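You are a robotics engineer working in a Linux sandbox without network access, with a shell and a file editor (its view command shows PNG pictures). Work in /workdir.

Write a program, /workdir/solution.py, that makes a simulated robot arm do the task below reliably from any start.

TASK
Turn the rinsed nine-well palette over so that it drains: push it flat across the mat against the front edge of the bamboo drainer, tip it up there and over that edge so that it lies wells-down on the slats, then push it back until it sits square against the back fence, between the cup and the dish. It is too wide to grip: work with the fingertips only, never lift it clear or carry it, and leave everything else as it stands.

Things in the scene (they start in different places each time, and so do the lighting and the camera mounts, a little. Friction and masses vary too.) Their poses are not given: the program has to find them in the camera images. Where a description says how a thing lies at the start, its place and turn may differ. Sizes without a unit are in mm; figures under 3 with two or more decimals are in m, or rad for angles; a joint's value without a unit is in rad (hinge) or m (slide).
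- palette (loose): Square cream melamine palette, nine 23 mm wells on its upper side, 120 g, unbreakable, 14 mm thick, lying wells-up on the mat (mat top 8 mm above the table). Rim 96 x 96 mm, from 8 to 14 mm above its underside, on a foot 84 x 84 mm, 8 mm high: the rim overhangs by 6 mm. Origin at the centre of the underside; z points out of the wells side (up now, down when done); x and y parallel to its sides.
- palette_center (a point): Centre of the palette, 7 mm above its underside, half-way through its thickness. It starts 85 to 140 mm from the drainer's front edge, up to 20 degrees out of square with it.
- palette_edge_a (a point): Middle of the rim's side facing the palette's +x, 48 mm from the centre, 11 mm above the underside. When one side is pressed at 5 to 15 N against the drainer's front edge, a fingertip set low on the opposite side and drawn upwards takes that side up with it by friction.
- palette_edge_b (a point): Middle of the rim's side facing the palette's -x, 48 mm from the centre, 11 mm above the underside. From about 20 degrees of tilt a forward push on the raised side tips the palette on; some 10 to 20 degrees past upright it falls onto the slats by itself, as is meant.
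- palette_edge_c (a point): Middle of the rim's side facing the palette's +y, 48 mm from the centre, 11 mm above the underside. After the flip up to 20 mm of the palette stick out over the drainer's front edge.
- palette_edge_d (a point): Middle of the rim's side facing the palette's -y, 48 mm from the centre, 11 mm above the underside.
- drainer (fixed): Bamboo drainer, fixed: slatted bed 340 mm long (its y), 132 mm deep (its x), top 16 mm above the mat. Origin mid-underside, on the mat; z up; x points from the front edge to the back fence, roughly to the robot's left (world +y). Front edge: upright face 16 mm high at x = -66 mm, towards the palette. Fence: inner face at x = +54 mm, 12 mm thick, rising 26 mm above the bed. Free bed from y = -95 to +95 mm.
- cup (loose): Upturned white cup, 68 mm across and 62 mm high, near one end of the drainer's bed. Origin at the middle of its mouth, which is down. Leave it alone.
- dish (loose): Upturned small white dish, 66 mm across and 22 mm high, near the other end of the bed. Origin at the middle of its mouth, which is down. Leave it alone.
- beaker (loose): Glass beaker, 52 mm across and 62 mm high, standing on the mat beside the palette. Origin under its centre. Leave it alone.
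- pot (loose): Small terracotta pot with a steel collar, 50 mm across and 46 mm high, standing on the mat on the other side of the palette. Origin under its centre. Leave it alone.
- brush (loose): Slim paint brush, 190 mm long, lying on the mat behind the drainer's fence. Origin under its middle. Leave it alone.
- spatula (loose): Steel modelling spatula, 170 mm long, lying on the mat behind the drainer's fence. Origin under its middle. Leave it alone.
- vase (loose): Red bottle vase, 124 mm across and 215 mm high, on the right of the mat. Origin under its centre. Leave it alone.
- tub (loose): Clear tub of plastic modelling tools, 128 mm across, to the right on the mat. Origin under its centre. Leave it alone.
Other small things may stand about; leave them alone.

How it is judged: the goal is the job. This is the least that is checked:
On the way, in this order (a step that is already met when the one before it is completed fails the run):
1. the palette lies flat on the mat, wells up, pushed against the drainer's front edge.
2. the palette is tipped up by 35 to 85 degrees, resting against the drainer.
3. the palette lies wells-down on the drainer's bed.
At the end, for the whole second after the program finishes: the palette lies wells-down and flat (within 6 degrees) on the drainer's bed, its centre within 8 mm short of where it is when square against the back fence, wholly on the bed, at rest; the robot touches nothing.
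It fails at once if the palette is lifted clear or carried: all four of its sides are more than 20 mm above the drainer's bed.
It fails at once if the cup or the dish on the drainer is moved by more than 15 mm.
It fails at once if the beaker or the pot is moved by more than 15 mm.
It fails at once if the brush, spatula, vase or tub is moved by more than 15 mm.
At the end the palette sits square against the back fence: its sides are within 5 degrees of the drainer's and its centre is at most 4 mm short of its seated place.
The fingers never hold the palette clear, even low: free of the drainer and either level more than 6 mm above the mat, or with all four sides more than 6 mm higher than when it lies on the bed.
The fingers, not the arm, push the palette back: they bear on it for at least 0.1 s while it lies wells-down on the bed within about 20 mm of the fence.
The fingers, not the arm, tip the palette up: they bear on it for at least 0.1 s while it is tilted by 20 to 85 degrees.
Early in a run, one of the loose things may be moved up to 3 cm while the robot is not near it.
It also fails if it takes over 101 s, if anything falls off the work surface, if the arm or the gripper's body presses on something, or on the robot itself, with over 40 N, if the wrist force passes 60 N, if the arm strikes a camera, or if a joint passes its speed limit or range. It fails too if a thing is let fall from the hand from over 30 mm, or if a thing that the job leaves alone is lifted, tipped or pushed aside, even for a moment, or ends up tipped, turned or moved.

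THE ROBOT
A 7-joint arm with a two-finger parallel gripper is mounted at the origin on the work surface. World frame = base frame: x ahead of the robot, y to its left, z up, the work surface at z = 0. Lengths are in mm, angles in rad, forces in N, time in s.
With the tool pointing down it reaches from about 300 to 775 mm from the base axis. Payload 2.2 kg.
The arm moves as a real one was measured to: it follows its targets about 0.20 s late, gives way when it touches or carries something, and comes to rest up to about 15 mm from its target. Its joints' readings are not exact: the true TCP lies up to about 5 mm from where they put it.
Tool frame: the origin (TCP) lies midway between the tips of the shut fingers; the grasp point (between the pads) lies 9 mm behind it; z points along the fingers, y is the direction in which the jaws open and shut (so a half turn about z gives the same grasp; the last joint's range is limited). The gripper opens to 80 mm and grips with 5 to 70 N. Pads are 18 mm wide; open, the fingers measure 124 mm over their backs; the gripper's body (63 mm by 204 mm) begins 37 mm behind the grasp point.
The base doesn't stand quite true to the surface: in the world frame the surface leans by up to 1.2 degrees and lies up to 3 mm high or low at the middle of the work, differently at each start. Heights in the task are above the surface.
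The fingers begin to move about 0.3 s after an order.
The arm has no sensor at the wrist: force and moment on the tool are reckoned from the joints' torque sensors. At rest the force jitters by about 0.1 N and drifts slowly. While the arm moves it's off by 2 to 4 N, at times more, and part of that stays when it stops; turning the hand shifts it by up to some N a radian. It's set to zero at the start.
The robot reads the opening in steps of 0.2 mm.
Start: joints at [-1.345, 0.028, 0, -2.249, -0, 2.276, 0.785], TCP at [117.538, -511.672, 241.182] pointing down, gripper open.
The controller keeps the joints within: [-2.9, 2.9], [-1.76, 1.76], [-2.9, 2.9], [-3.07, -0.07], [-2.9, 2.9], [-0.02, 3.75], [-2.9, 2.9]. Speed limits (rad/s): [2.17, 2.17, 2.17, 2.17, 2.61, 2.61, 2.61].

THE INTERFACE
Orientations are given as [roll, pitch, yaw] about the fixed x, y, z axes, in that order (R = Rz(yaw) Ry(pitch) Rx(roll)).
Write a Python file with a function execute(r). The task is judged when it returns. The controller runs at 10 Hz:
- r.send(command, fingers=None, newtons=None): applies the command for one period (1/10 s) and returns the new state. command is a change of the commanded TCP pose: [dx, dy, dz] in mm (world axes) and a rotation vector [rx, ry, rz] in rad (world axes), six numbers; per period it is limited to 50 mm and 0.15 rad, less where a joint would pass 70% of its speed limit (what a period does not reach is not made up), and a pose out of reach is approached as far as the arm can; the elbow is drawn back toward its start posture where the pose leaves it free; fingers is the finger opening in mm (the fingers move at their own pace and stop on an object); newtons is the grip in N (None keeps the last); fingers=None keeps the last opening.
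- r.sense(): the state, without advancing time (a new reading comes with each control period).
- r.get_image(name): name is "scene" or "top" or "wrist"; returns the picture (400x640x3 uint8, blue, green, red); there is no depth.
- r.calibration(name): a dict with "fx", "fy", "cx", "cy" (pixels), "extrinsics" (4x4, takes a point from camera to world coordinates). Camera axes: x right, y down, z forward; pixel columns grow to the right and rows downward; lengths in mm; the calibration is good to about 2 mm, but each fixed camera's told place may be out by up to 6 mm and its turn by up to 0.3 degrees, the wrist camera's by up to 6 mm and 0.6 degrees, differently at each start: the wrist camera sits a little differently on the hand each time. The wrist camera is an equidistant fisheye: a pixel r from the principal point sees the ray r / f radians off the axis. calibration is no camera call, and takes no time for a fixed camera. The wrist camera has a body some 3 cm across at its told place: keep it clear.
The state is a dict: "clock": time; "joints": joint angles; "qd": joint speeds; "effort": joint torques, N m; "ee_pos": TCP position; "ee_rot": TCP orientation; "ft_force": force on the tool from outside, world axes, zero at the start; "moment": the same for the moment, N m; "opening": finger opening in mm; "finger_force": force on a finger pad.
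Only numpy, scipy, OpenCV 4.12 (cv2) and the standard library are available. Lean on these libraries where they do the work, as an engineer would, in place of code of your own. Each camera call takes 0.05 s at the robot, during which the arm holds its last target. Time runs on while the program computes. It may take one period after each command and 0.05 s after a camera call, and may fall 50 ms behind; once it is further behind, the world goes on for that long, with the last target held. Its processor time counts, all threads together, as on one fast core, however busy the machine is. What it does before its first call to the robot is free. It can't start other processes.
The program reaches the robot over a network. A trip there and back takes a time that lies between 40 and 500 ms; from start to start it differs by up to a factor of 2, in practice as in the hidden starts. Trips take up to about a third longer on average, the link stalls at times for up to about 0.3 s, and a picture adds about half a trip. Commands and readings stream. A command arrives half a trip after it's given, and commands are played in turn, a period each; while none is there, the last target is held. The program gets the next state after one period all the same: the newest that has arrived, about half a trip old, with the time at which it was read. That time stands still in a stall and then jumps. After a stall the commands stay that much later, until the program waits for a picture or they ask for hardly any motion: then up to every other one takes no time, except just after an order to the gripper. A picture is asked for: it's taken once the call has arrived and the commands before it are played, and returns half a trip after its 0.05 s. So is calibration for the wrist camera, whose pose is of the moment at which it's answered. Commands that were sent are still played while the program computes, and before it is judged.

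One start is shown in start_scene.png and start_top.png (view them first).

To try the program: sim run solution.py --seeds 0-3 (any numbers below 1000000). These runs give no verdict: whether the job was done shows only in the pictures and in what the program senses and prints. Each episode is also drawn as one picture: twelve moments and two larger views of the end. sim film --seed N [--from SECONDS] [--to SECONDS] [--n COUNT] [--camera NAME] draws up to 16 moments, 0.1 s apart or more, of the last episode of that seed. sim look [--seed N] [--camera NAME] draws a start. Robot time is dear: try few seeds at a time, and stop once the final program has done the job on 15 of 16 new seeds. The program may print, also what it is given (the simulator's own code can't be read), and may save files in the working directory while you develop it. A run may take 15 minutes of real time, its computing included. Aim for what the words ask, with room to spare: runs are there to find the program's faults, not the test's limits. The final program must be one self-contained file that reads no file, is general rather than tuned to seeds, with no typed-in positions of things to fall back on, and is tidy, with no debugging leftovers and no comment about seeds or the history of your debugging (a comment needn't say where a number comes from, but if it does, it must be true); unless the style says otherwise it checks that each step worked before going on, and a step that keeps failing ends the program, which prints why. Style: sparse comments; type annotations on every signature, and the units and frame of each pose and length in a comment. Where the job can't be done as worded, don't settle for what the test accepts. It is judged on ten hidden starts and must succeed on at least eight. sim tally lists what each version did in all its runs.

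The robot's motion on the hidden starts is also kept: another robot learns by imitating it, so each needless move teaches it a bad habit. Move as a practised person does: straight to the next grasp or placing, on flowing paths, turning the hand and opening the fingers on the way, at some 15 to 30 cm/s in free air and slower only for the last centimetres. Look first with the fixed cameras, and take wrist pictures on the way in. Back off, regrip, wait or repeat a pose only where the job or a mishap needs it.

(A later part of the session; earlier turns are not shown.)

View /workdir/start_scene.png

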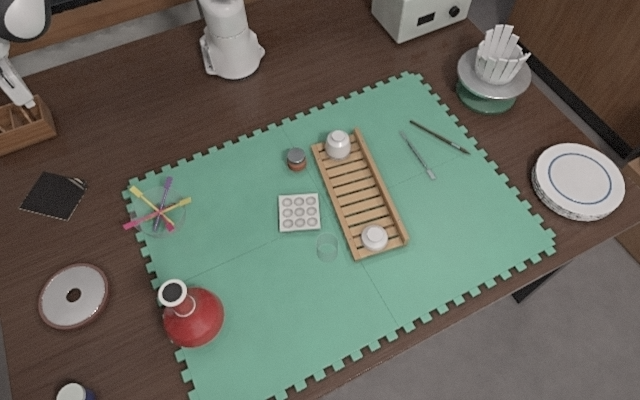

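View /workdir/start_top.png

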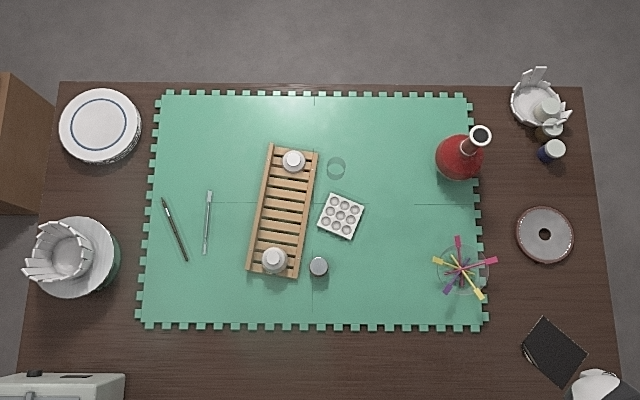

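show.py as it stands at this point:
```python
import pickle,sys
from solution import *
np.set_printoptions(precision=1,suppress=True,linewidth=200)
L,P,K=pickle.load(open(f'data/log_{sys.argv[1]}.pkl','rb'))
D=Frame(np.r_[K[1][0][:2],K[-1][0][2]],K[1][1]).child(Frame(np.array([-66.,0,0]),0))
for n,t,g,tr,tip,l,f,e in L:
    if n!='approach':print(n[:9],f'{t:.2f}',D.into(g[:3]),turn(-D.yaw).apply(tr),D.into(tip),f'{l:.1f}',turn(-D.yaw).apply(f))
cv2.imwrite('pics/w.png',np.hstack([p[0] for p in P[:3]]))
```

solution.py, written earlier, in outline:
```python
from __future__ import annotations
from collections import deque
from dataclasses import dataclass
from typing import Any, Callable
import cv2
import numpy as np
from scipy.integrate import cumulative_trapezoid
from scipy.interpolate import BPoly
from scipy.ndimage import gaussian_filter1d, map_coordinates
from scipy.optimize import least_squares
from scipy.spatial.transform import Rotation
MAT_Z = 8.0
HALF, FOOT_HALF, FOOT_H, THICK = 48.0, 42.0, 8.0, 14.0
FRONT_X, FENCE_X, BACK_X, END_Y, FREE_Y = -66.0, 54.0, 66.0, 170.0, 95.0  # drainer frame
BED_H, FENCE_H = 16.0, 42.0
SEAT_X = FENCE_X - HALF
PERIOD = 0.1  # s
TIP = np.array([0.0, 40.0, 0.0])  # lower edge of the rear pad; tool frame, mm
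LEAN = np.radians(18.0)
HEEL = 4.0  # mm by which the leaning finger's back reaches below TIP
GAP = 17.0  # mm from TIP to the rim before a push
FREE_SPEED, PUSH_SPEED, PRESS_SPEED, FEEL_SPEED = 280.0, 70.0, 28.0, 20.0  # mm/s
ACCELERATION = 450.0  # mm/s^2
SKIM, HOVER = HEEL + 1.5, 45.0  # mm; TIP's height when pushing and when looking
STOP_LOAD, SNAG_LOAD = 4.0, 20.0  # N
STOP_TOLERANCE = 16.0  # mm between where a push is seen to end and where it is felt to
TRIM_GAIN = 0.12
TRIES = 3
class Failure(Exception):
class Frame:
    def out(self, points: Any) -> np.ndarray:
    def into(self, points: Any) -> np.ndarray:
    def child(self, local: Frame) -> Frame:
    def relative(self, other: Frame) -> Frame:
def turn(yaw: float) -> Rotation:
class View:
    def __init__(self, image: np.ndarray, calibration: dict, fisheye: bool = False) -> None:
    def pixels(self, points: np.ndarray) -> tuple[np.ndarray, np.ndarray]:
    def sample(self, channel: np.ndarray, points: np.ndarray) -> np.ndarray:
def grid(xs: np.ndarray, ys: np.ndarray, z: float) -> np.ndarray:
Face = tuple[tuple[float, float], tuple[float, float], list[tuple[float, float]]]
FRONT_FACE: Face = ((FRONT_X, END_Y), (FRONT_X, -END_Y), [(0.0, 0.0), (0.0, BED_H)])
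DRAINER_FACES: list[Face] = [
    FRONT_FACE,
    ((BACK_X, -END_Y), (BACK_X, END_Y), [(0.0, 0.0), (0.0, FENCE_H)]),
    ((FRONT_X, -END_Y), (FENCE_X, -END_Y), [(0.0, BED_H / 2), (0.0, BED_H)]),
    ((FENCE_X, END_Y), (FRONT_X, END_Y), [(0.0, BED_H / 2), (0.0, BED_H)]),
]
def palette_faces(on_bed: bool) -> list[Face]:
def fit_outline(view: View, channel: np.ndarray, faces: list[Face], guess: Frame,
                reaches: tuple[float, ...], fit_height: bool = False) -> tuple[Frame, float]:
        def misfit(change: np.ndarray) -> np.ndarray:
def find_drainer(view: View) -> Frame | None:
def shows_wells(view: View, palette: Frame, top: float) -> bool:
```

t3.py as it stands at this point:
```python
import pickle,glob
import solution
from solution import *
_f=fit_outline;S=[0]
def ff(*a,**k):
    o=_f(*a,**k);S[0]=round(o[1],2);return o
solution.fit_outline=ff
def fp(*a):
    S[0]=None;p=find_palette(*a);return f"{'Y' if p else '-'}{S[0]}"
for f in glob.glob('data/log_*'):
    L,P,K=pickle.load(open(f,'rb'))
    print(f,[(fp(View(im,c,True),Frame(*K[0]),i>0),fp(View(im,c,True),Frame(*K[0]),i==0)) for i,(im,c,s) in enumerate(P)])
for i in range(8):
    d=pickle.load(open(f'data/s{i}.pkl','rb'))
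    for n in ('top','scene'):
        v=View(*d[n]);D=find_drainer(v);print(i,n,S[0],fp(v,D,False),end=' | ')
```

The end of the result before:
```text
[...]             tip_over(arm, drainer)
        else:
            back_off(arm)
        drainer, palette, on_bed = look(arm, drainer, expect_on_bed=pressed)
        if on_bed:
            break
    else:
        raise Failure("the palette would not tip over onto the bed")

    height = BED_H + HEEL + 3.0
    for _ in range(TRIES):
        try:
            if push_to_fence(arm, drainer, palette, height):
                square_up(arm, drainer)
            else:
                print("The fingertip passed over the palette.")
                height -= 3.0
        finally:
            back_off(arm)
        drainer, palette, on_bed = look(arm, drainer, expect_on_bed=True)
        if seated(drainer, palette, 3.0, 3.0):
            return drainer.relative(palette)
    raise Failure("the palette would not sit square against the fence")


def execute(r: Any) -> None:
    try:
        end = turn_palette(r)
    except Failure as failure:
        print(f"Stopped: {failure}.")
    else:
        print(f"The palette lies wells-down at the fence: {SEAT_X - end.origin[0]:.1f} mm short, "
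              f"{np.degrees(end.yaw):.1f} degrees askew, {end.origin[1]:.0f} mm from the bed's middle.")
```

```bash
cd /workdir; python3 show.py 569_20 | tail -95; python3 - <<'E'
import pickle,cv2,numpy as np
L,P,K=pickle.load(open('/workdir/data/log_569_20.pkl','rb'));print(len(P))
cv2.imwrite('/workdir/pics/w.png',np.vstack([np.hstack([p[0] for p in P[i:i+3]]) for i in (0,3)]))
E
```

View /workdir/pics/w.png

View /workdir/pics/film_25_11.png

```text
swoop 11.57 [ 27.4   2.8 100.5] [-2.4 -4.7 -0.5] [29.6  2.7 84.3] 0.0 [ 0.1 -1.2 -0.4]
swoop 11.68 [ 15.5   2.8 106.3] [-2.4 -4.7 -0.5] [33.3  3.7 84.1] 0.0 [ 0.6 -1.5  0.2]
swoop 11.78 [ -1.5   2.8 107.1] [-2.4 -4.7 -0.5] [33.6  2.9 84.8] 0.0 [ 0.2 -1.2  0.9]
swoop 11.88 [-17.9   2.8 100.3] [-2.4 -4.7 -0.5] [32.   0.8 86.3] 0.0 [-0.  -1.6 -0.4]
swoop 11.96 [-26.7   2.8  89.4] [-2.4 -4.7 -0.5] [29.3 -0.7 88.4] 0.0 [ 1.  -1.3  0.8]
swoop 12.08 [-29.6   2.8  79.5] [-2.4 -4.7 -0.5] [18.5 -3.6 93.7] 0.0 [ 1.5 -0.9  1.5]
swoop 12.17 [-30.1   2.8  73. ] [-2.4 -4.7 -0.5] [ 5.8 -6.4 96.7] 0.0 [ 0.9 -1.   1.7]
swoop 12.28 [-30.1   2.8  68.1] [-2.4 -4.7 -0.5] [-15.5  -9.   96.1] 0.0 [-0.5 -2.   0.1]
swoop 12.37 [-30.1   2.8  63.2] [-2.4 -4.7 -0.5] [-31.9  -8.2  91.9] 0.0 [-2.1 -2.   1.3]
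swoop 12.47 [-30.1   2.8  61. ] [-2.4 -4.7 -0.5] [-41.4  -4.7  84.1] 0.0 [-0.9 -0.5  0.6]
push_to_f 12.98 [-30.7   3.7  59.6] [-1.9 -4.4 -0.4] [-34.3   1.1  60.8] 0.0 [ 0.3 -0.9 -0.7]
push_to_f 13.07 [-32.4   6.5  55.5] [-1.4 -4.2 -0.4] [-34.3   1.1  60.7] 0.0 [ 0.7 -0.9 -0.3]
push_to_f 13.11 [-34.4   9.7  50.5] [-0.9 -4.  -0.5] [-34.4   1.1  60.7] 0.0 [ 0.7 -1.  -0.2]
push_to_f 13.28 [-36.3  12.8  45.4] [-0.4 -3.7 -0.5] [-34.3   1.   60.7] 0.0 [ 0.6 -0.7 -0.2]
push_to_f 13.37 [-38.   15.7  40.2] [ 0.  -3.5 -0.5] [-34.3   1.   60.2] 0.0 [ 0.5 -0.7 -0.3]
push_to_f 13.47 [-39.4  18.4  34.7] [ 0.5 -3.2 -0.5] [-34.6   2.   57.8] 0.0 [ 0.6 -1.6 -0.1]
push_to_f 13.57 [-39.8  20.7  29. ] [ 0.9 -2.8 -0.5] [-35.2   4.3  53.9] 0.0 [-0.5 -0.6 -0. ]
push_to_f 13.67 [-37.3  22.1  23.8] [ 1.2 -2.5 -0.4] [-36.2   7.2  49. ] 0.0 [-0.7 -1.5 -0. ]
push_to_f 13.77 [-33.9  22.2  23. ] [ 1.4 -2.2 -0.3] [-37.5  10.6  43.4] 0.0 [-0.7 -1.1 -0.5]
push 13.87 [-29.9  22.3  23. ] [ 1.5 -1.9 -0.1] [-38.7  13.9  37.7] 0.0 [-0.3 -0.  -0.5]
push 13.97 [-23.1  22.3  23. ] [ 1.6 -1.6  0. ] [-39.1  17.   31.7] 0.0 [-0.9 -2.   0.1]
push 14.08 [-16.4  22.3  23. ] [ 1.5 -1.3  0.1] [-37.4  19.3  26.5] 0.0 [-0.7 -1.5  0.9]
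push 14.17 [-9.6 22.4 23. ] [ 1.4 -1.   0.1] [-34.8  20.1  24. ] 0.0 [-1.2 -1.1  1. ]
push 14.28 [-2.8 22.4 23. ] [ 1.3 -0.8  0. ] [-30.1  20.3  23. ] 0.0 [ 0.4 -0.4  1.4]
push 14.38 [ 4.  22.5 23. ] [ 1.3 -0.6  0. ] [-25.6  20.1  23.3] 0.0 [-1.4 -0.6  0.5]
push 14.45 [10.7 22.5 23. ] [ 1.3 -0.3  0. ] [-21.5  20.   23.7] 0.0 [-1.5 -0.8  1. ]
push 14.57 [17.5 22.6 23. ] [ 1.4 -0.  -0.1] [-14.1  19.9  24.3] 0.8 [-2.8 -1.7  1.9]
push 14.68 [24.3 22.6 23. ] [ 1.3  0.3 -0.2] [-8.2 20.1 24.8] 1.0 [-1.7 -1.1  3.3]
push 14.76 [29.1 22.6 23. ] [ 1.3  0.6 -0.4] [-2.9 20.5 25. ] 1.0 [-1.8 -1.5  2.7]
push 14.88 [31.8 22.6 23.3] [ 1.4  0.8 -0.7] [ 5.7 21.5 25.1] 0.9 [-0.4 -0.4  2.2]
push 14.97 [34.5 22.6 23.6] [ 1.4  0.9 -0.9] [11.4 22.2 25.1] 1.1 [-1.5 -1.3  1.9]
push 15.08 [37.2 22.6 23.9] [ 1.4  0.9 -1.2] [19.  23.3 25. ] 1.3 [-1.6 -1.1  1.8]
push 15.11 [39.9 22.7 24.2] [ 1.4  0.8 -1.4] [20.4 23.5 25. ] 1.3 [-2.1 -1.   1.5]
push 15.11 [42.6 22.7 24.5] [ 1.4  0.7 -1.7] [20.4 23.5 25. ] 1.3 [-2.1 -1.   1.5]
push 15.38 [45.3 22.7 24.8] [ 1.4  0.6 -1.9] [29.8 25.  25. ] 1.2 [-1.6 -1.1  1.9]
push 15.47 [48.  22.7 25.1] [ 1.4  0.3 -2.1] [31.5 25.3 25. ] 1.2 [-1.8 -0.5  1.7]
push 15.57 [50.7 22.7 25.4] [ 1.4  0.  -2.3] [32.7 25.6 25. ] 1.2 [-1.5 -0.9  1.4]
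push 15.68 [53.4 22.7 25.7] [ 1.4 -0.3 -2.5] [34.8 26.  25. ] 1.1 [-1.2 -1.7  1.2]
push 15.78 [56.1 22.7 26. ] [ 1.5 -0.7 -2.7] [36.7 26.2 25.1] 2.8 [-4.3 -1.8  2.7]
push 15.84 [58.8 22.7 26.3] [ 1.5 -0.7 -2.7] [37.4 26.1 25.2] 3.5 [-4.9 -1.1  3.5]
push 15.97 [61.5 22.7 26.6] [ 1.5 -0.7 -2.7] [38.2 26.1 25.4] 4.2 [-5.5 -0.8  3.6]
push 16.07 [64.2 22.8 26.9] [ 1.5 -0.7 -2.7] [39.  26.  25.6] 5.2 [-6.6 -0.4  4.2]
square_up 16.61 [64.5 21.2 26.9] [ 1.5 -0.7 -2.7] [49.9 24.9 28. ] 0.2 [-1.2 -1.9  0.6]
square_up 16.73 [64.8 19.3 26.9] [ 1.5 -0.7 -2.7] [58.  26.1 27.8] 1.6 [-2.  -0.3  2.1]
square_up 16.81 [65.2 17.3 26.9] [ 1.5 -0.7 -2.7] [60.6 26.5 27.8] 1.3 [-1.5 -0.3  1.2]
square_up 16.92 [65.6 15.4 26.9] [ 1.5 -0.7 -2.7] [61.2 26.4 27.8] 2.2 [-1.9  1.2  2.3]
square_up 17.02 [66.  13.4 26.9] [ 1.5 -0.7 -2.7] [61.3 26.1 27.8] 1.9 [-1.2  1.   2.2]
square_up 17.08 [66.3 11.5 26.9] [ 1.5 -0.7 -2.7] [61.4 25.7 27.8] 2.4 [-1.5  1.8  2.5]
square_up 17.22 [66.7  9.5 26.9] [ 1.5 -0.7 -2.7] [61.8 24.3 27.9] 1.7 [-2.2  0.8  1.8]
square_up 17.32 [67.1  7.6 26.9] [ 1.5 -0.7 -2.7] [62.4 22.4 27.9] 2.2 [-2.1  2.2  1.2]
square_up 17.42 [67.4  5.6 26.9] [ 1.5 -0.7 -2.7] [63.  20.4 28. ] 2.1 [-2.2  0.9  1.3]
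square_up 17.52 [67.8  3.7 26.9] [ 1.5 -0.7 -2.7] [63.7 18.4 28. ] 2.2 [-2.   0.1  0.7]
square_up 17.62 [68.2  1.7 26.9] [ 1.5 -0.7 -2.7] [64.5 16.2 28.1] 2.3 [-1.1 -1.   1. ]
square_up 17.71 [68.6 -0.2 26.9] [ 1.5 -0.7 -2.7] [65.1 14.6 28.1] 2.3 [-1.1 -0.5  1.3]
square_up 17.82 [68.9 -2.2 26.9] [ 1.5 -0.7 -2.7] [65.9 12.4 28.1] 2.4 [-0.9 -0.4  2.2]
square_up 17.93 [69.3 -4.1 26.9] [ 1.5 -0.7 -2.7] [66.7 10.2 28.2] 2.5 [-1.1  0.5  2.7]
square_up 18.02 [69.7 -6.1 26.9] [ 1.5 -0.7 -2.7] [67.3  8.3 28.2] 2.7 [-1.2 -0.2  2.1]
square_up 18.11 [70.  -8.  26.9] [ 1.5 -0.7 -2.7] [67.8  6.8 28.2] 2.4 [-1.1  0.2  1.9]
square_up 18.22 [ 70.4 -10.   26.9] [ 1.5 -0.7 -2.7] [68.3  4.7 28.2] 2.6 [-1.7  0.7  1.6]
square_up 18.28 [ 70.8 -11.9  26.9] [ 1.5 -0.7 -2.7] [68.6  3.5 28.3] 2.5 [-1.4  0.2  1.8]
square_up 18.42 [ 71.2 -13.9  26.9] [ 1.5 -0.7 -2.7] [69.3  0.9 28.3] 2.6 [-1.6  0.7  2.6]
square_up 18.52 [ 71.5 -15.8  26.9] [ 1.5 -0.7 -2.7] [69.7 -1.  28.3] 2.5 [-1.3  0.9  2.3]
square_up 18.54 [ 71.8 -17.3  26.9] [ 1.5 -0.7 -2.7] [69.8 -1.5 28.3] 2.6 [-1.5  0.8  2.6]
square_up 18.70 [ 71.8 -17.3  26.9] [ 1.5 -0.7 -2.7] [70.5 -4.5 28.4] 2.5 [-0.8  0.6  2.2]
square_up 18.82 [ 71.8 -17.3  26.9] [ 1.5 -0.7 -2.7] [71.  -6.7 28.4] 2.6 [-0.2  1.7  3.3]
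square_up 19.34 [ 72.1 -18.8  26.9] [ 1.5 -0.7 -2.7] [ 71.8 -10.7  28.4] 3.5 [-0.8  2.   4. ]
square_up 19.45 [ 72.5 -20.8  26.9] [ 1.5 -0.7 -2.7] [ 71.8 -10.7  28.4] 3.4 [-0.6  2.1  3.8]
square_up 19.54 [ 72.8 -22.7  26.9] [ 1.5 -0.7 -2.7] [ 71.8 -10.7  28.5] 3.4 [-0.7  2.   3.8]
square_up 19.65 [ 73.2 -24.7  26.9] [ 1.5 -0.7 -2.7] [ 71.9 -11.2  28.5] 2.4 [-0.5  0.9  2.7]
square_up 19.75 [ 73.6 -26.6  26.9] [ 1.5 -0.7 -2.7] [ 72.2 -12.4  28.5] 2.9 [-1.6  1.6  2.8]
square_up 19.84 [ 74.  -28.6  26.9] [ 1.5 -0.7 -2.7] [ 72.5 -14.   28.5] 2.4 [-1.8  1.   2.8]
square_up 19.94 [ 74.3 -30.5  26.9] [ 1.5 -0.7 -2.7] [ 72.9 -16.   28.6] 2.8 [-2.   0.5  2.7]
square_up 20.02 [ 74.7 -32.5  26.9] [ 1.5 -0.7 -2.7] [ 73.2 -17.7  28.6] 2.6 [-2.3  0.4  2.9]
square_up 20.13 [ 75.1 -34.4  26.9] [ 1.5 -0.7 -2.7] [ 73.6 -19.7  28.6] 2.8 [-1.5  0.5  2.2]
square_up 20.23 [ 75.5 -36.4  26.9] [ 1.5 -0.7 -2.7] [ 74.  -21.6  28.7] 2.8 [-1.   0.9  2.2]
square_up 20.34 [ 75.8 -38.3  26.9] [ 1.5 -0.7 -2.7] [ 74.4 -23.3  28.7] 2.8 [-0.7  1.6  1.6]
square_up 20.45 [ 76.2 -40.3  26.9] [ 1.5 -0.7 -2.7] [ 74.8 -25.2  28.7] 2.9 [-1.7  1.4  1.8]
square_up 20.54 [ 76.6 -42.2  26.9] [ 1.5 -0.7 -2.7] [ 75.1 -26.8  28.7] 2.6 [-1.2  1.8  2.4]
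square_up 20.63 [ 76.9 -44.2  26.9] [ 1.5 -0.7 -2.7] [ 75.5 -28.6  28.7] 3.0 [-1.7  1.7  2.7]
square_up 20.75 [ 77.3 -46.1  26.9] [ 1.5 -0.7 -2.7] [ 75.9 -30.8  28.8] 2.7 [-1.1  2.1  2.9]
square_up 20.84 [ 77.7 -48.1  26.9] [ 1.5 -0.7 -2.7] [ 76.3 -32.6  28.8] 3.0 [-0.9  2.5  3.8]
square_up 20.94 [ 78.1 -50.   26.9] [ 1.5 -0.7 -2.7] [ 76.7 -34.5  28.8] 2.8 [-1.3  3.1  3.2]
square_up 21.03 [ 78.4 -52.   26.9] [ 1.5 -0.7 -2.7] [ 77.  -36.3  28.9] 2.9 [-1.1  2.8  4. ]
square_up 21.12 [ 78.8 -53.9  26.9] [ 1.5 -0.7 -2.7] [ 77.3 -37.9  28.9] 2.8 [0.2 3.2 3.6]
square_up 21.24 [ 79.2 -55.9  26.9] [ 1.5 -0.7 -2.7] [ 77.8 -40.3  28.9] 2.8 [0.3 2.2 4.6]
square_up 21.34 [ 79.2 -55.9  26.9] [ 1.5 -0.7 -2.7] [ 78.2 -42.2  28.9] 3.0 [-0.7  1.8  3.8]
square_up 21.43 [ 79.2 -55.9  26.9] [ 1.5 -0.7 -2.7] [ 78.6 -44.   29. ] 2.9 [-0.9  1.4  4. ]
back_off 22.62 [ 77.5 -55.1  27.1] [ 1.5 -0.7 -2.7] [ 79.7 -48.9  29. ] 3.5 [-0.5  3.2  3.8]
back_off 22.76 [ 72.4 -53.   27.9] [ 1.5 -0.7 -2.7] [ 79.6 -48.9  29. ] 3.5 [-0.5  3.1  3.8]
back_off 22.85 [ 65.2 -50.   32.4] [ 1.5 -0.7 -2.7] [ 79.6 -48.9  29. ] 3.5 [-0.4  3.1  3.9]
back_off 22.95 [ 61.3 -48.9  44.6] [ 1.5 -0.7 -2.7] [ 79.6 -48.9  29. ] 3.7 [0.1 3.2 3.9]
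back_off 23.05 [ 59.5 -48.7  57.4] [ 1.5 -0.7 -2.7] [ 79.4 -48.9  29. ] 3.9 [1.1 3.5 4.1]
back_off 23.13 [ 58.5 -48.7  66.6] [ 1.5 -0.7 -2.7] [ 79.1 -49.   29. ] 3.8 [2.3 1.7 3.7]
back_off 23.26 [ 57.9 -48.7  72.2] [ 1.5 -0.7 -2.7] [ 76.2 -50.1  29.9] 0.0 [-0.7  0.1 -0.6]
back_off 23.32 [ 57.7 -48.7  74. ] [ 1.5 -0.7 -2.7] [ 72.5 -51.3  32. ] 0.0 [ 0.1 -0.2 -1.4]
7
```

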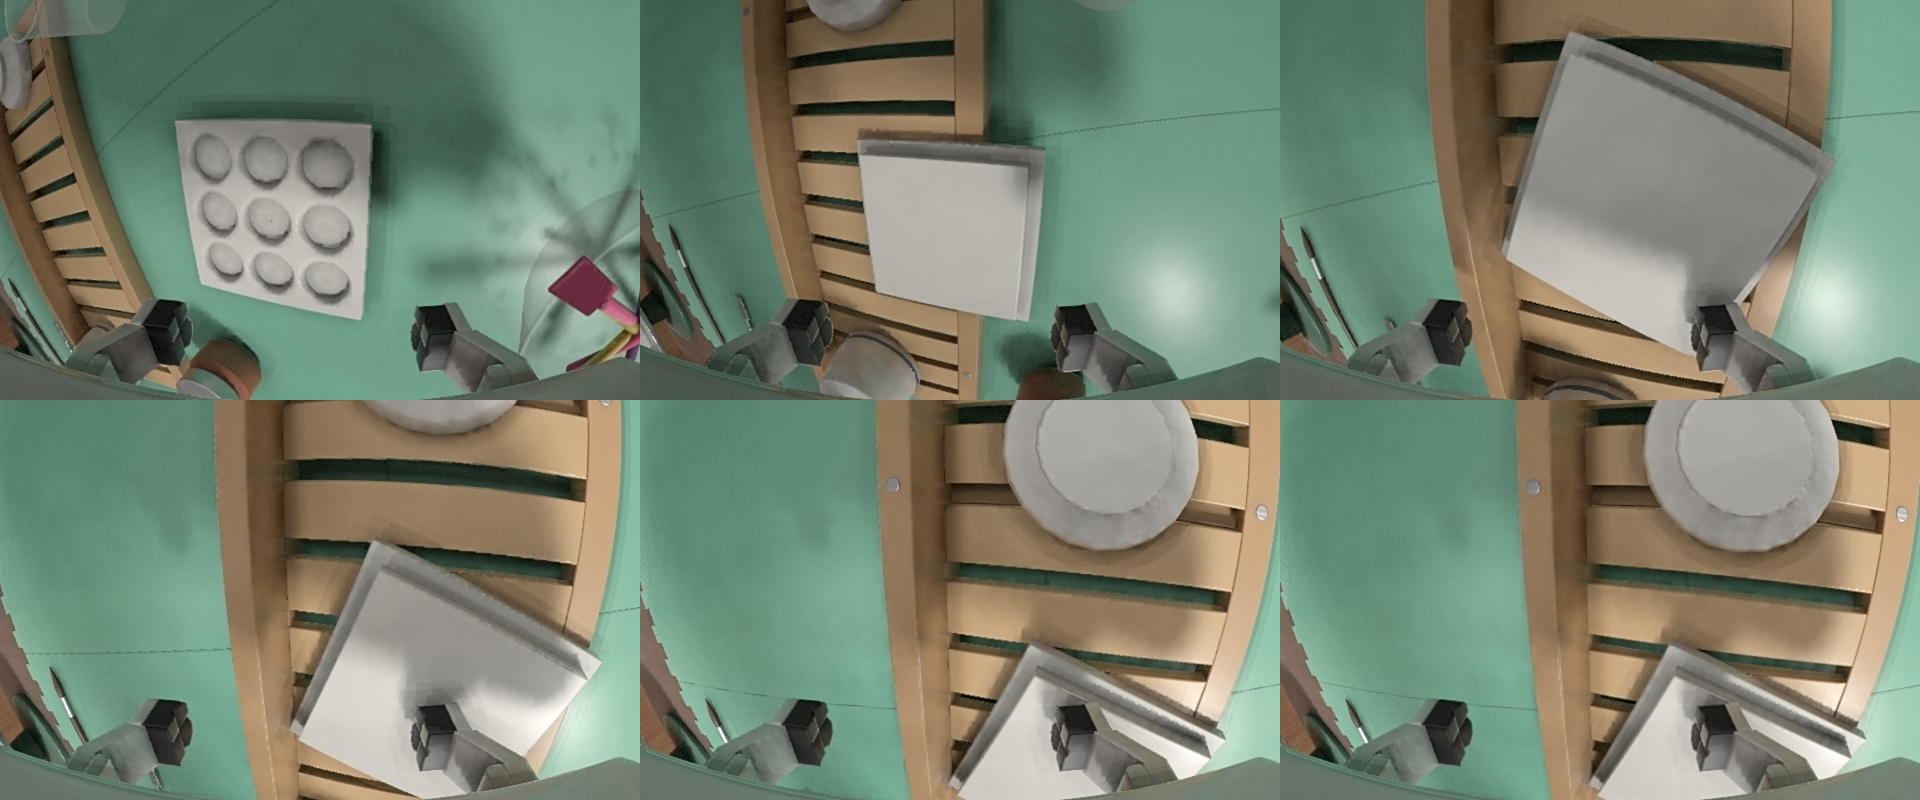

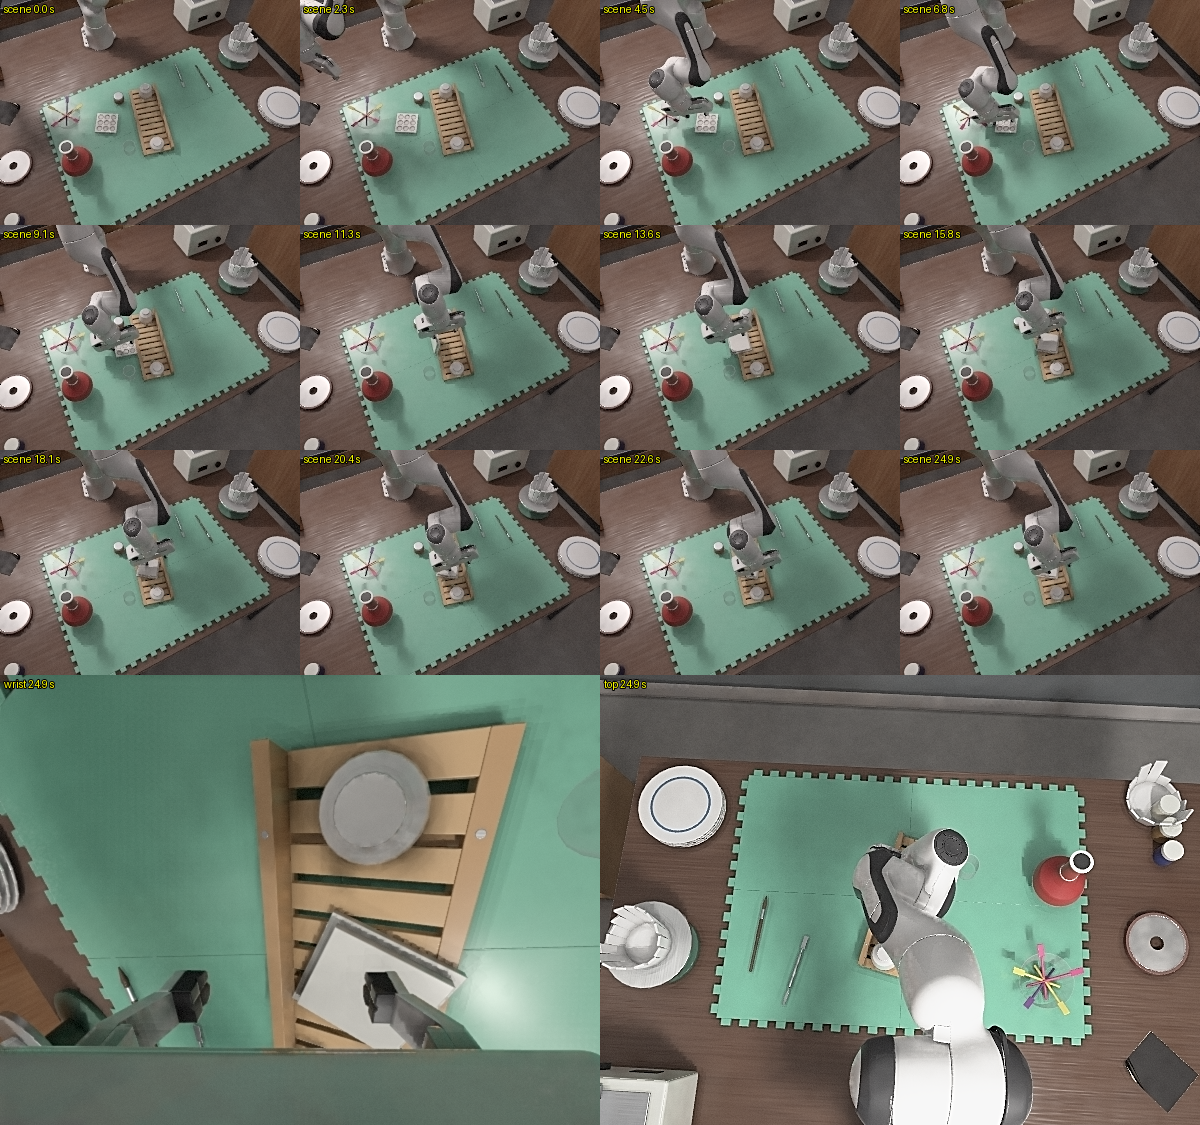

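```bash
cd /workdir; cat > t4.py <<'E'
import pickle,glob,sys
from solution import *
np.set_printoptions(precision=1,suppress=True,linewidth=200)
for f in sorted(glob.glob('data/log_*')):
    L,P,K=pickle.load(open(f,'rb'))
    D=Frame(*K[-1]).child(Frame(np.array([-66.,0,0]),0))
    idx=[i for i,l in enumerate(L) if l[0]=='tip_over'];e=idx[-1]
    seg=L[e-14:e+7];z=np.array([D.into(l[4])[2] for l in seg]);x=np.array([D.into(l[4])[0] for l in seg]);ld=np.array([l[5] for l in seg])
    k=np.argmax(np.where(ld>1,z,-9))
    j=[i for i,l in enumerate(L) if l[0] in('back_off','square_up') and i>e][0]
    w=e
    while L[w][0]=='tip_over':w-=1
    print(f,'mat',round(D.origin[2],1),'apex',z[k].round(1),x[k].round(1),ld[k-2:k+3],'end',D.into(L[j][4]),'dx',(D.into(L[j][4])-D.into(L[w][4]))[0].round(1),'below apex',(z[k]-D.into(L[j][4])[2]).round(1))
E
python3 t4.py
mkdir -p looks; for s in $(seq 11 58); do p=$(sim look --seed $s --camera top | awk '{print $2}'); mv $p looks/$s.png; done
python3 - <<'E'
import cv2,numpy as np
o=[]
for s in range(11,59):
    im=cv2.imread(f'/workdir/looks/{s}.png')[85:335,190:520].copy();cv2.putText(im,str(s),(5,245),0,.7,(0,0,255),2);o.append(im)
for k in (0,1):cv2.imwrite(f'/workdir/pics/sheet{k}.png',np.vstack([np.hstack(o[i:i+6]) for i in range(24*k,24*k+24,6)]))
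E
```

View /workdir/pics/sheet0.png

View /workdir/pics/sheet1.png

```text
data/log_524_184.pkl mat 14.5 apex 90.3 3.0 [3.1 2.3 1.7 1.  0. ] end [29.7 -8.7 23.8] dx 125.2 below apex 66.5
data/log_524_215.pkl mat 13.5 apex 91.7 4.2 [3.8 3.7 3.4 3.1 2.6] end [32.7  1.6 24.8] dx 123.8 below apex 66.9
data/log_543_134.pkl mat 11.3 apex 94.7 8.6 [5.2 4.9 4.4 3.8 2.7] end [28.  20.7 25. ] dx 120.3 below apex 69.7
data/log_543_215.pkl mat 8.5 apex 94.0 -0.6 [] end [27.6  3.2 24.6] dx 119.1 below apex 69.4
data/log_564_149.pkl mat 10.7 apex 90.1 10.1 [9.1 6.7 3.  1.  0. ] end [30.1 10.6 24.1] dx 123.1 below apex 66.0
data/log_565_235.pkl mat 10.4 apex 91.3 3.4 [5.4 4.6 3.3 0.  0. ] end [ 24.9 -11.9  25.1] dx 126.2 below apex 66.2
data/log_569_20.pkl mat 14.0 apex 85.4 -1.1 [4.3 3.6 2.8 0.9 0. ] end [46.5 27.  28. ] dx 138.8 below apex 57.4
data/log_581_157.pkl mat 12.8 apex 90.2 1.5 [2.7 3.3 2.6 1.6 1. ] end [ 27.5 -26.8  23.3] dx 121.3 below apex 66.9
data/log_604_246.pkl mat 11.5 apex 94.6 -3.2 [4.9 4.9 4.1 4.3 4.3] end [24.6 24.7 24.1] dx 118.4 below apex 70.5
data/log_614_249.pkl mat 9.9 apex 91.0 -1.6 [6.3 6.1 5.7 1.1 3.1] end [27.  -2.1 25. ] dx 125.0 below apex 66.1
data/log_624_147.pkl mat 9.2 apex 92.2 6.0 [9.9 7.5 3.8 1.6 0.8] end [27.4 -3.4 22.7] dx 121.9 below apex 69.5
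data/log_635_149.pkl mat 8.0 apex 96.9 -7.0 [11.7 10.4  7.8  6.3  4.8] end [26.9  5.5 24.3] dx 123.5 below apex 72.6
data/log_636_193.pkl mat 11.9 apex 93.7 -2.1 [4.4 3.9 3.3 2.6 0. ] end [22.7  3.5 25.5] dx 126.8 below apex 68.3
```

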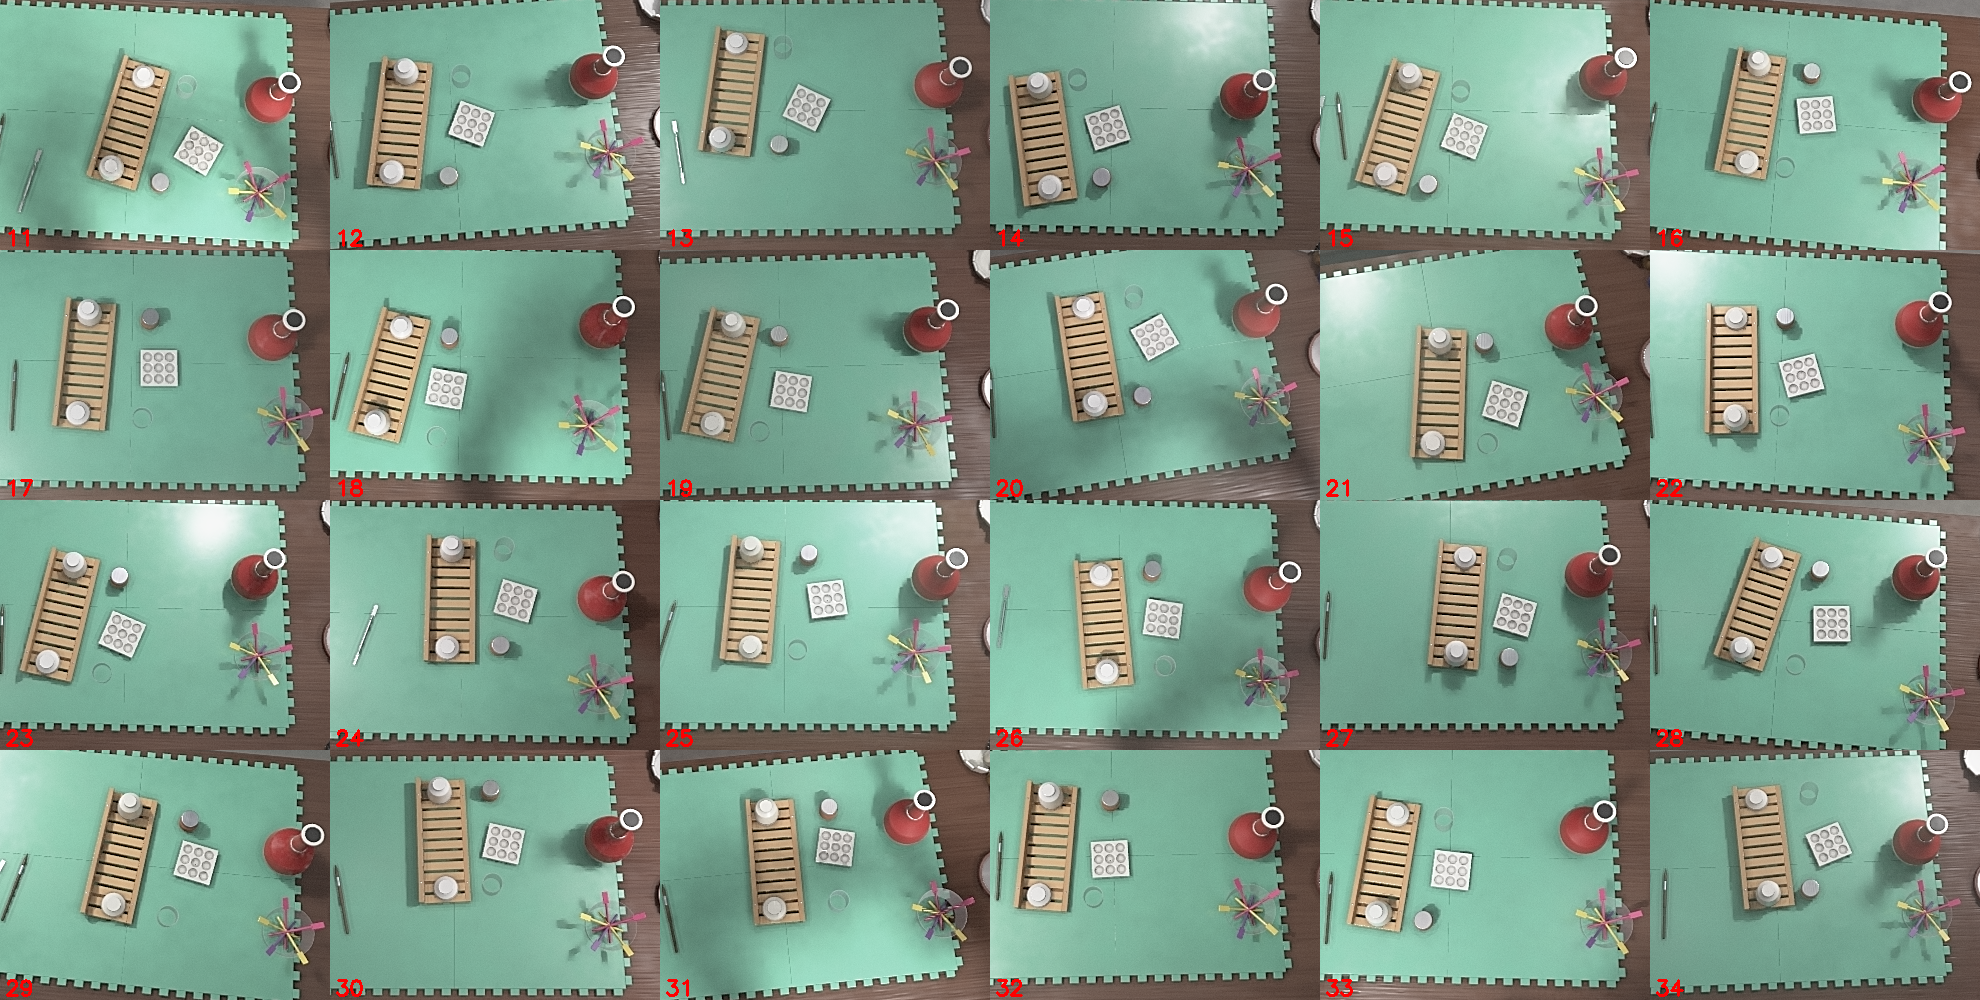

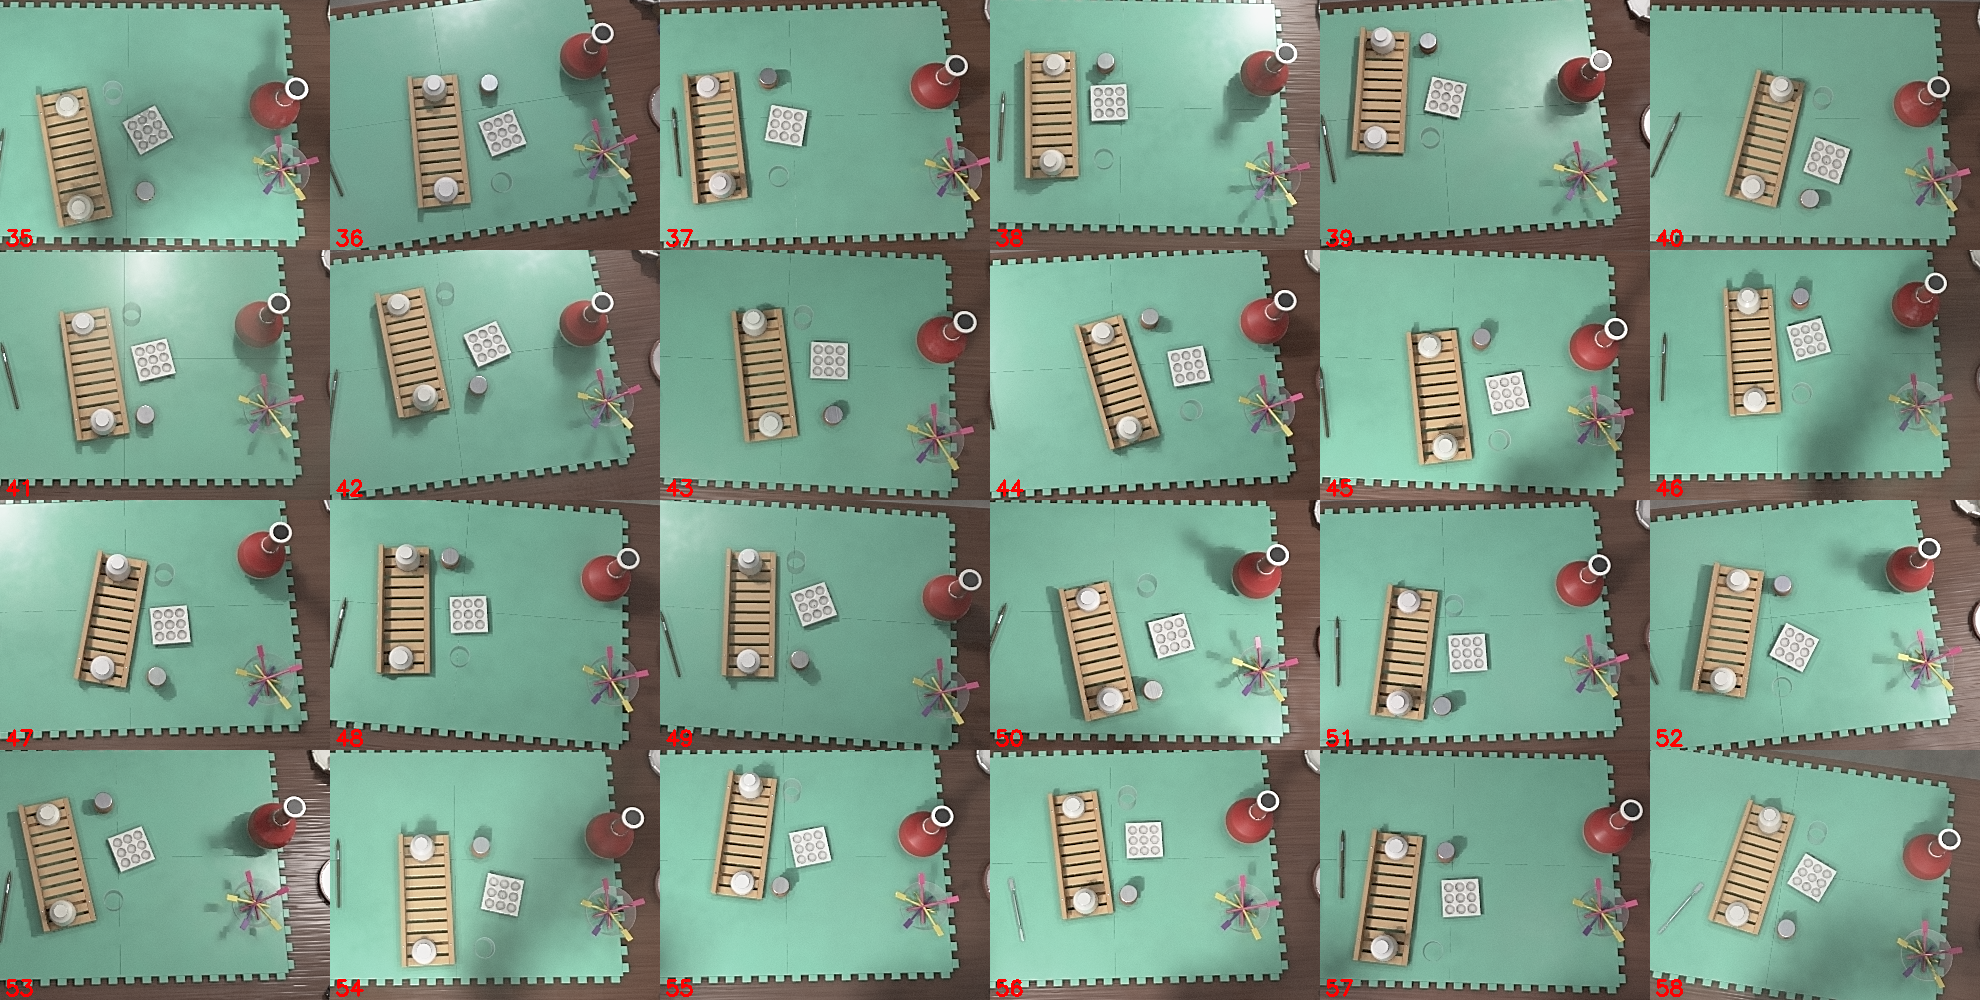

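```bash
cd /workdir; python3 show.py 569_20 | sed -n 26,62p; sim film --seed 11 --from 4.2 --to 8.2 --n 6 --camera wrist; sim film --seed 11 --from 3 --to 9 --n 4 --camera top; python3 - <<'E'
import pickle,cv2,numpy as np
a=[pickle.load(open(f'/workdir/data/s{i}.pkl','rb')) for i in (0,2,5)]
cv2.imwrite('/workdir/pics/t.png',np.hstack([cv2.resize(d['wrist'][0][150:400,0:160],None,fx=3,fy=3,interpolation=cv2.INTER_CUBIC) for d in a]))
E
ls -t pics | head -3
```

```text
swoop 3.37 [-194.    38.8   57.9] [0. 0. 0.] [-206.2   63.5  147.4] 0.0 [ 1.  -1.   1.2]
swoop 3.48 [-194.    38.8   51. ] [0. 0. 0.] [-197.1   55.4  122.5] 0.0 [ 0.4 -1.6  1.1]
swoop 3.61 [-194.    38.8   46. ] [0. 0. 0.] [-193.4   51.6   95.3] 0.0 [-2.  -1.4  0.2]
swoop 3.70 [-194.    38.8   41.1] [0. 0. 0.] [-192.9   50.5   78.1] 0.0 [ 0.5 -0.2  0. ]
swoop 3.72 [-194.    38.8   39. ] [0. 0. 0.] [-192.9   50.4   75.3] 0.0 [ 0.  -0.1 -0.6]
push_to_d 4.38 [-193.4   38.4   37.4] [-0.1 -0.9  0. ] [-192.7   45.9   40.7] 0.0 [-1.3 -0.9  1.2]
push_to_d 4.47 [-191.9   37.4   32.6] [-0.3 -1.7  0. ] [-192.6   45.7   40.7] 0.0 [-0.9 -0.8  1.5]
push_to_d 4.57 [-190.4   36.5   24.3] [-0.5 -2.6  0. ] [-192.7   45.6   40.8] 0.0 [-0.9 -1.   1.4]
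push_to_d 4.67 [-189.9   36.2   14.3] [-0.6 -3.4  0. ] [-192.6   45.3   40.7] 0.0 [-1.1 -1.   1.3]
push_to_d 4.78 [-189.8   36.1    7.4] [-0.8 -4.2  0. ] [-192.1   44.5   39.7] 0.0 [-0.7 -0.9  1.2]
push_to_d 4.88 [-189.8   36.1    4. ] [-1.  -4.8  0. ] [-190.9   43.1   35.9] 0.0 [ 0.2 -1.7  1.8]
push_to_d 4.98 [-189.8   36.1    2. ] [-1.2 -5.4  0. ] [-189.5   42.    29.3] 0.0 [-0.8 -1.   0.9]
push_to_d 5.07 [-189.8   36.1    0.1] [-1.5 -6.   0.1] [-188.6   41.4   22.4] 0.0 [-0.6 -0.4  1.6]
push_to_d 5.18 [-189.8   36.1   -1.8] [-1.7 -6.6  0.1] [-188.4   40.6   13.4] 0.0 [-0.1  0.   9.8]
push_to_d 5.27 [-189.8   36.1   -3.7] [-1.9 -7.1  0.1] [-188.9   38.    11.7] 0.0 [-0.1 -0.3  5.7]
push_to_d 5.36 [-189.8   36.1   -5.6] [-2.  -7.4  0.1] [-189.1   36.6   11.2] 0.0 [-0.5  0.9  5. ]
push_to_d 5.47 [-189.8   36.1   -7.5] [-2.1 -7.4  0.1] [-189.3   35.6   10.6] 0.0 [-0.4  0.7  5.9]
push_to_d 5.58 [-189.8   36.1   -9.4] [-2.1 -7.4 -0.2] [-189.6   34.6    9.9] 0.0 [-0.1  0.5  6.9]
push_to_d 5.68 [-189.8   36.1  -11.3] [-2.2 -7.2 -1. ] [-189.8   33.4    8.8] 0.0 [-0.4 -0.5  6.1]
push_to_d 5.78 [-189.8   36.1  -13.2] [-2.2 -6.9 -1.8] [-190.1   32.4    7.4] 0.0 [-0.8 -1.5  6.5]
push_to_d 5.87 [-189.8   36.1  -15.1] [-2.2 -6.4 -2.6] [-190.3   31.7    5.8] 0.0 [-1.5 -2.5  6.1]
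push_to_d 5.95 [-189.8   36.1  -17. ] [-2.1 -5.9 -3.6] [-190.4   31.2    4. ] 2.3 [ 0.6 -2.8  9.4]
push 6.08 [-185.9   35.1    5.5] [-2.  -5.3 -4.5] [-188.7   30.1    2.4] 3.1 [ 2.2 -1.7  9.4]
push 6.17 [-179.4   33.4    5.5] [-2.  -5.3 -4.5] [-187.5   29.5    1.4] 3.4 [ 2.6 -1.6  9.9]
push 6.27 [-173.    31.5    5.5] [-2.  -5.3 -4.5] [-186.    28.9   -0. ] 4.3 [ 3.5 -1.6 10.5]
push 6.38 [-167.5   27.6    5.5] [-2.  -5.3 -4.5] [-184.6   28.7   -0.8] 3.1 [ 0.5 -0.6  5.2]
push 6.47 [-161.8   23.9    5.5] [-2.  -5.3 -4.5] [-184.6   28.5   -0.5] 2.3 [-0.7  0.1  4.4]
push 6.58 [-156.    20.4    5.5] [-2.3 -4.5 -4.3] [-183.6   28.3   -0.5] 0.2 [-2.2  0.3  2.6]
push 6.67 [-150.1   17.1    5.5] [-2.7 -3.6 -4.2] [-180.6   27.7   -0.5] 0.0 [-2.1  1.   1.6]
push 6.77 [-144.1   14.     5.5] [-2.5 -3.  -3.5] [-175.6   26.5   -0.3] 0.0 [-2.3  0.6  0.2]
push 6.88 [-137.9   11.2    5.5] [-2.3 -2.3 -2.8] [-168.1   23.9    0.5] 0.5 [-1.2  0.   0.1]
push 6.96 [-131.7    8.7    5.5] [-2.1 -2.  -2.2] [-162.4   21.8    1.3] 0.5 [-0.9 -0.7  0.3]
push 7.08 [-125.3    6.4    5.5] [-1.9 -1.8 -1.7] [-154.9   19.     2.4] 0.5 [-0.9 -0.   1.5]
push 7.17 [-118.8    4.5    5.5] [-1.9 -1.7 -1.3] [-148.8   16.9    3.3] 0.5 [-1.6  0.   0.6]
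push 7.28 [-112.2    3.1    5.5] [-1.9 -1.7 -1. ] [-141.    14.4    3.9] 0.5 [-0.9 -0.6  0.6]
push 7.38 [-105.5    2.8    5.5] [-2.  -1.9 -0.8] [-135.1   12.5    4.3] 0.5 [-1.9 -1.5 -0.1]
push 7.44 [-98.7   2.8   5.5] [-2.1 -2.2 -0.7] [-130.8   11.1    4.6] 0.5 [-2.6 -0.9  0.4]
picture: /workdir/pics/part_1_11.png
picture: /workdir/pics/part_2_11.png
t.png
part_2_11.png
part_1_11.png
```

View /workdir/pics/part_1_11.png

View /workdir/pics/part_2_11.png

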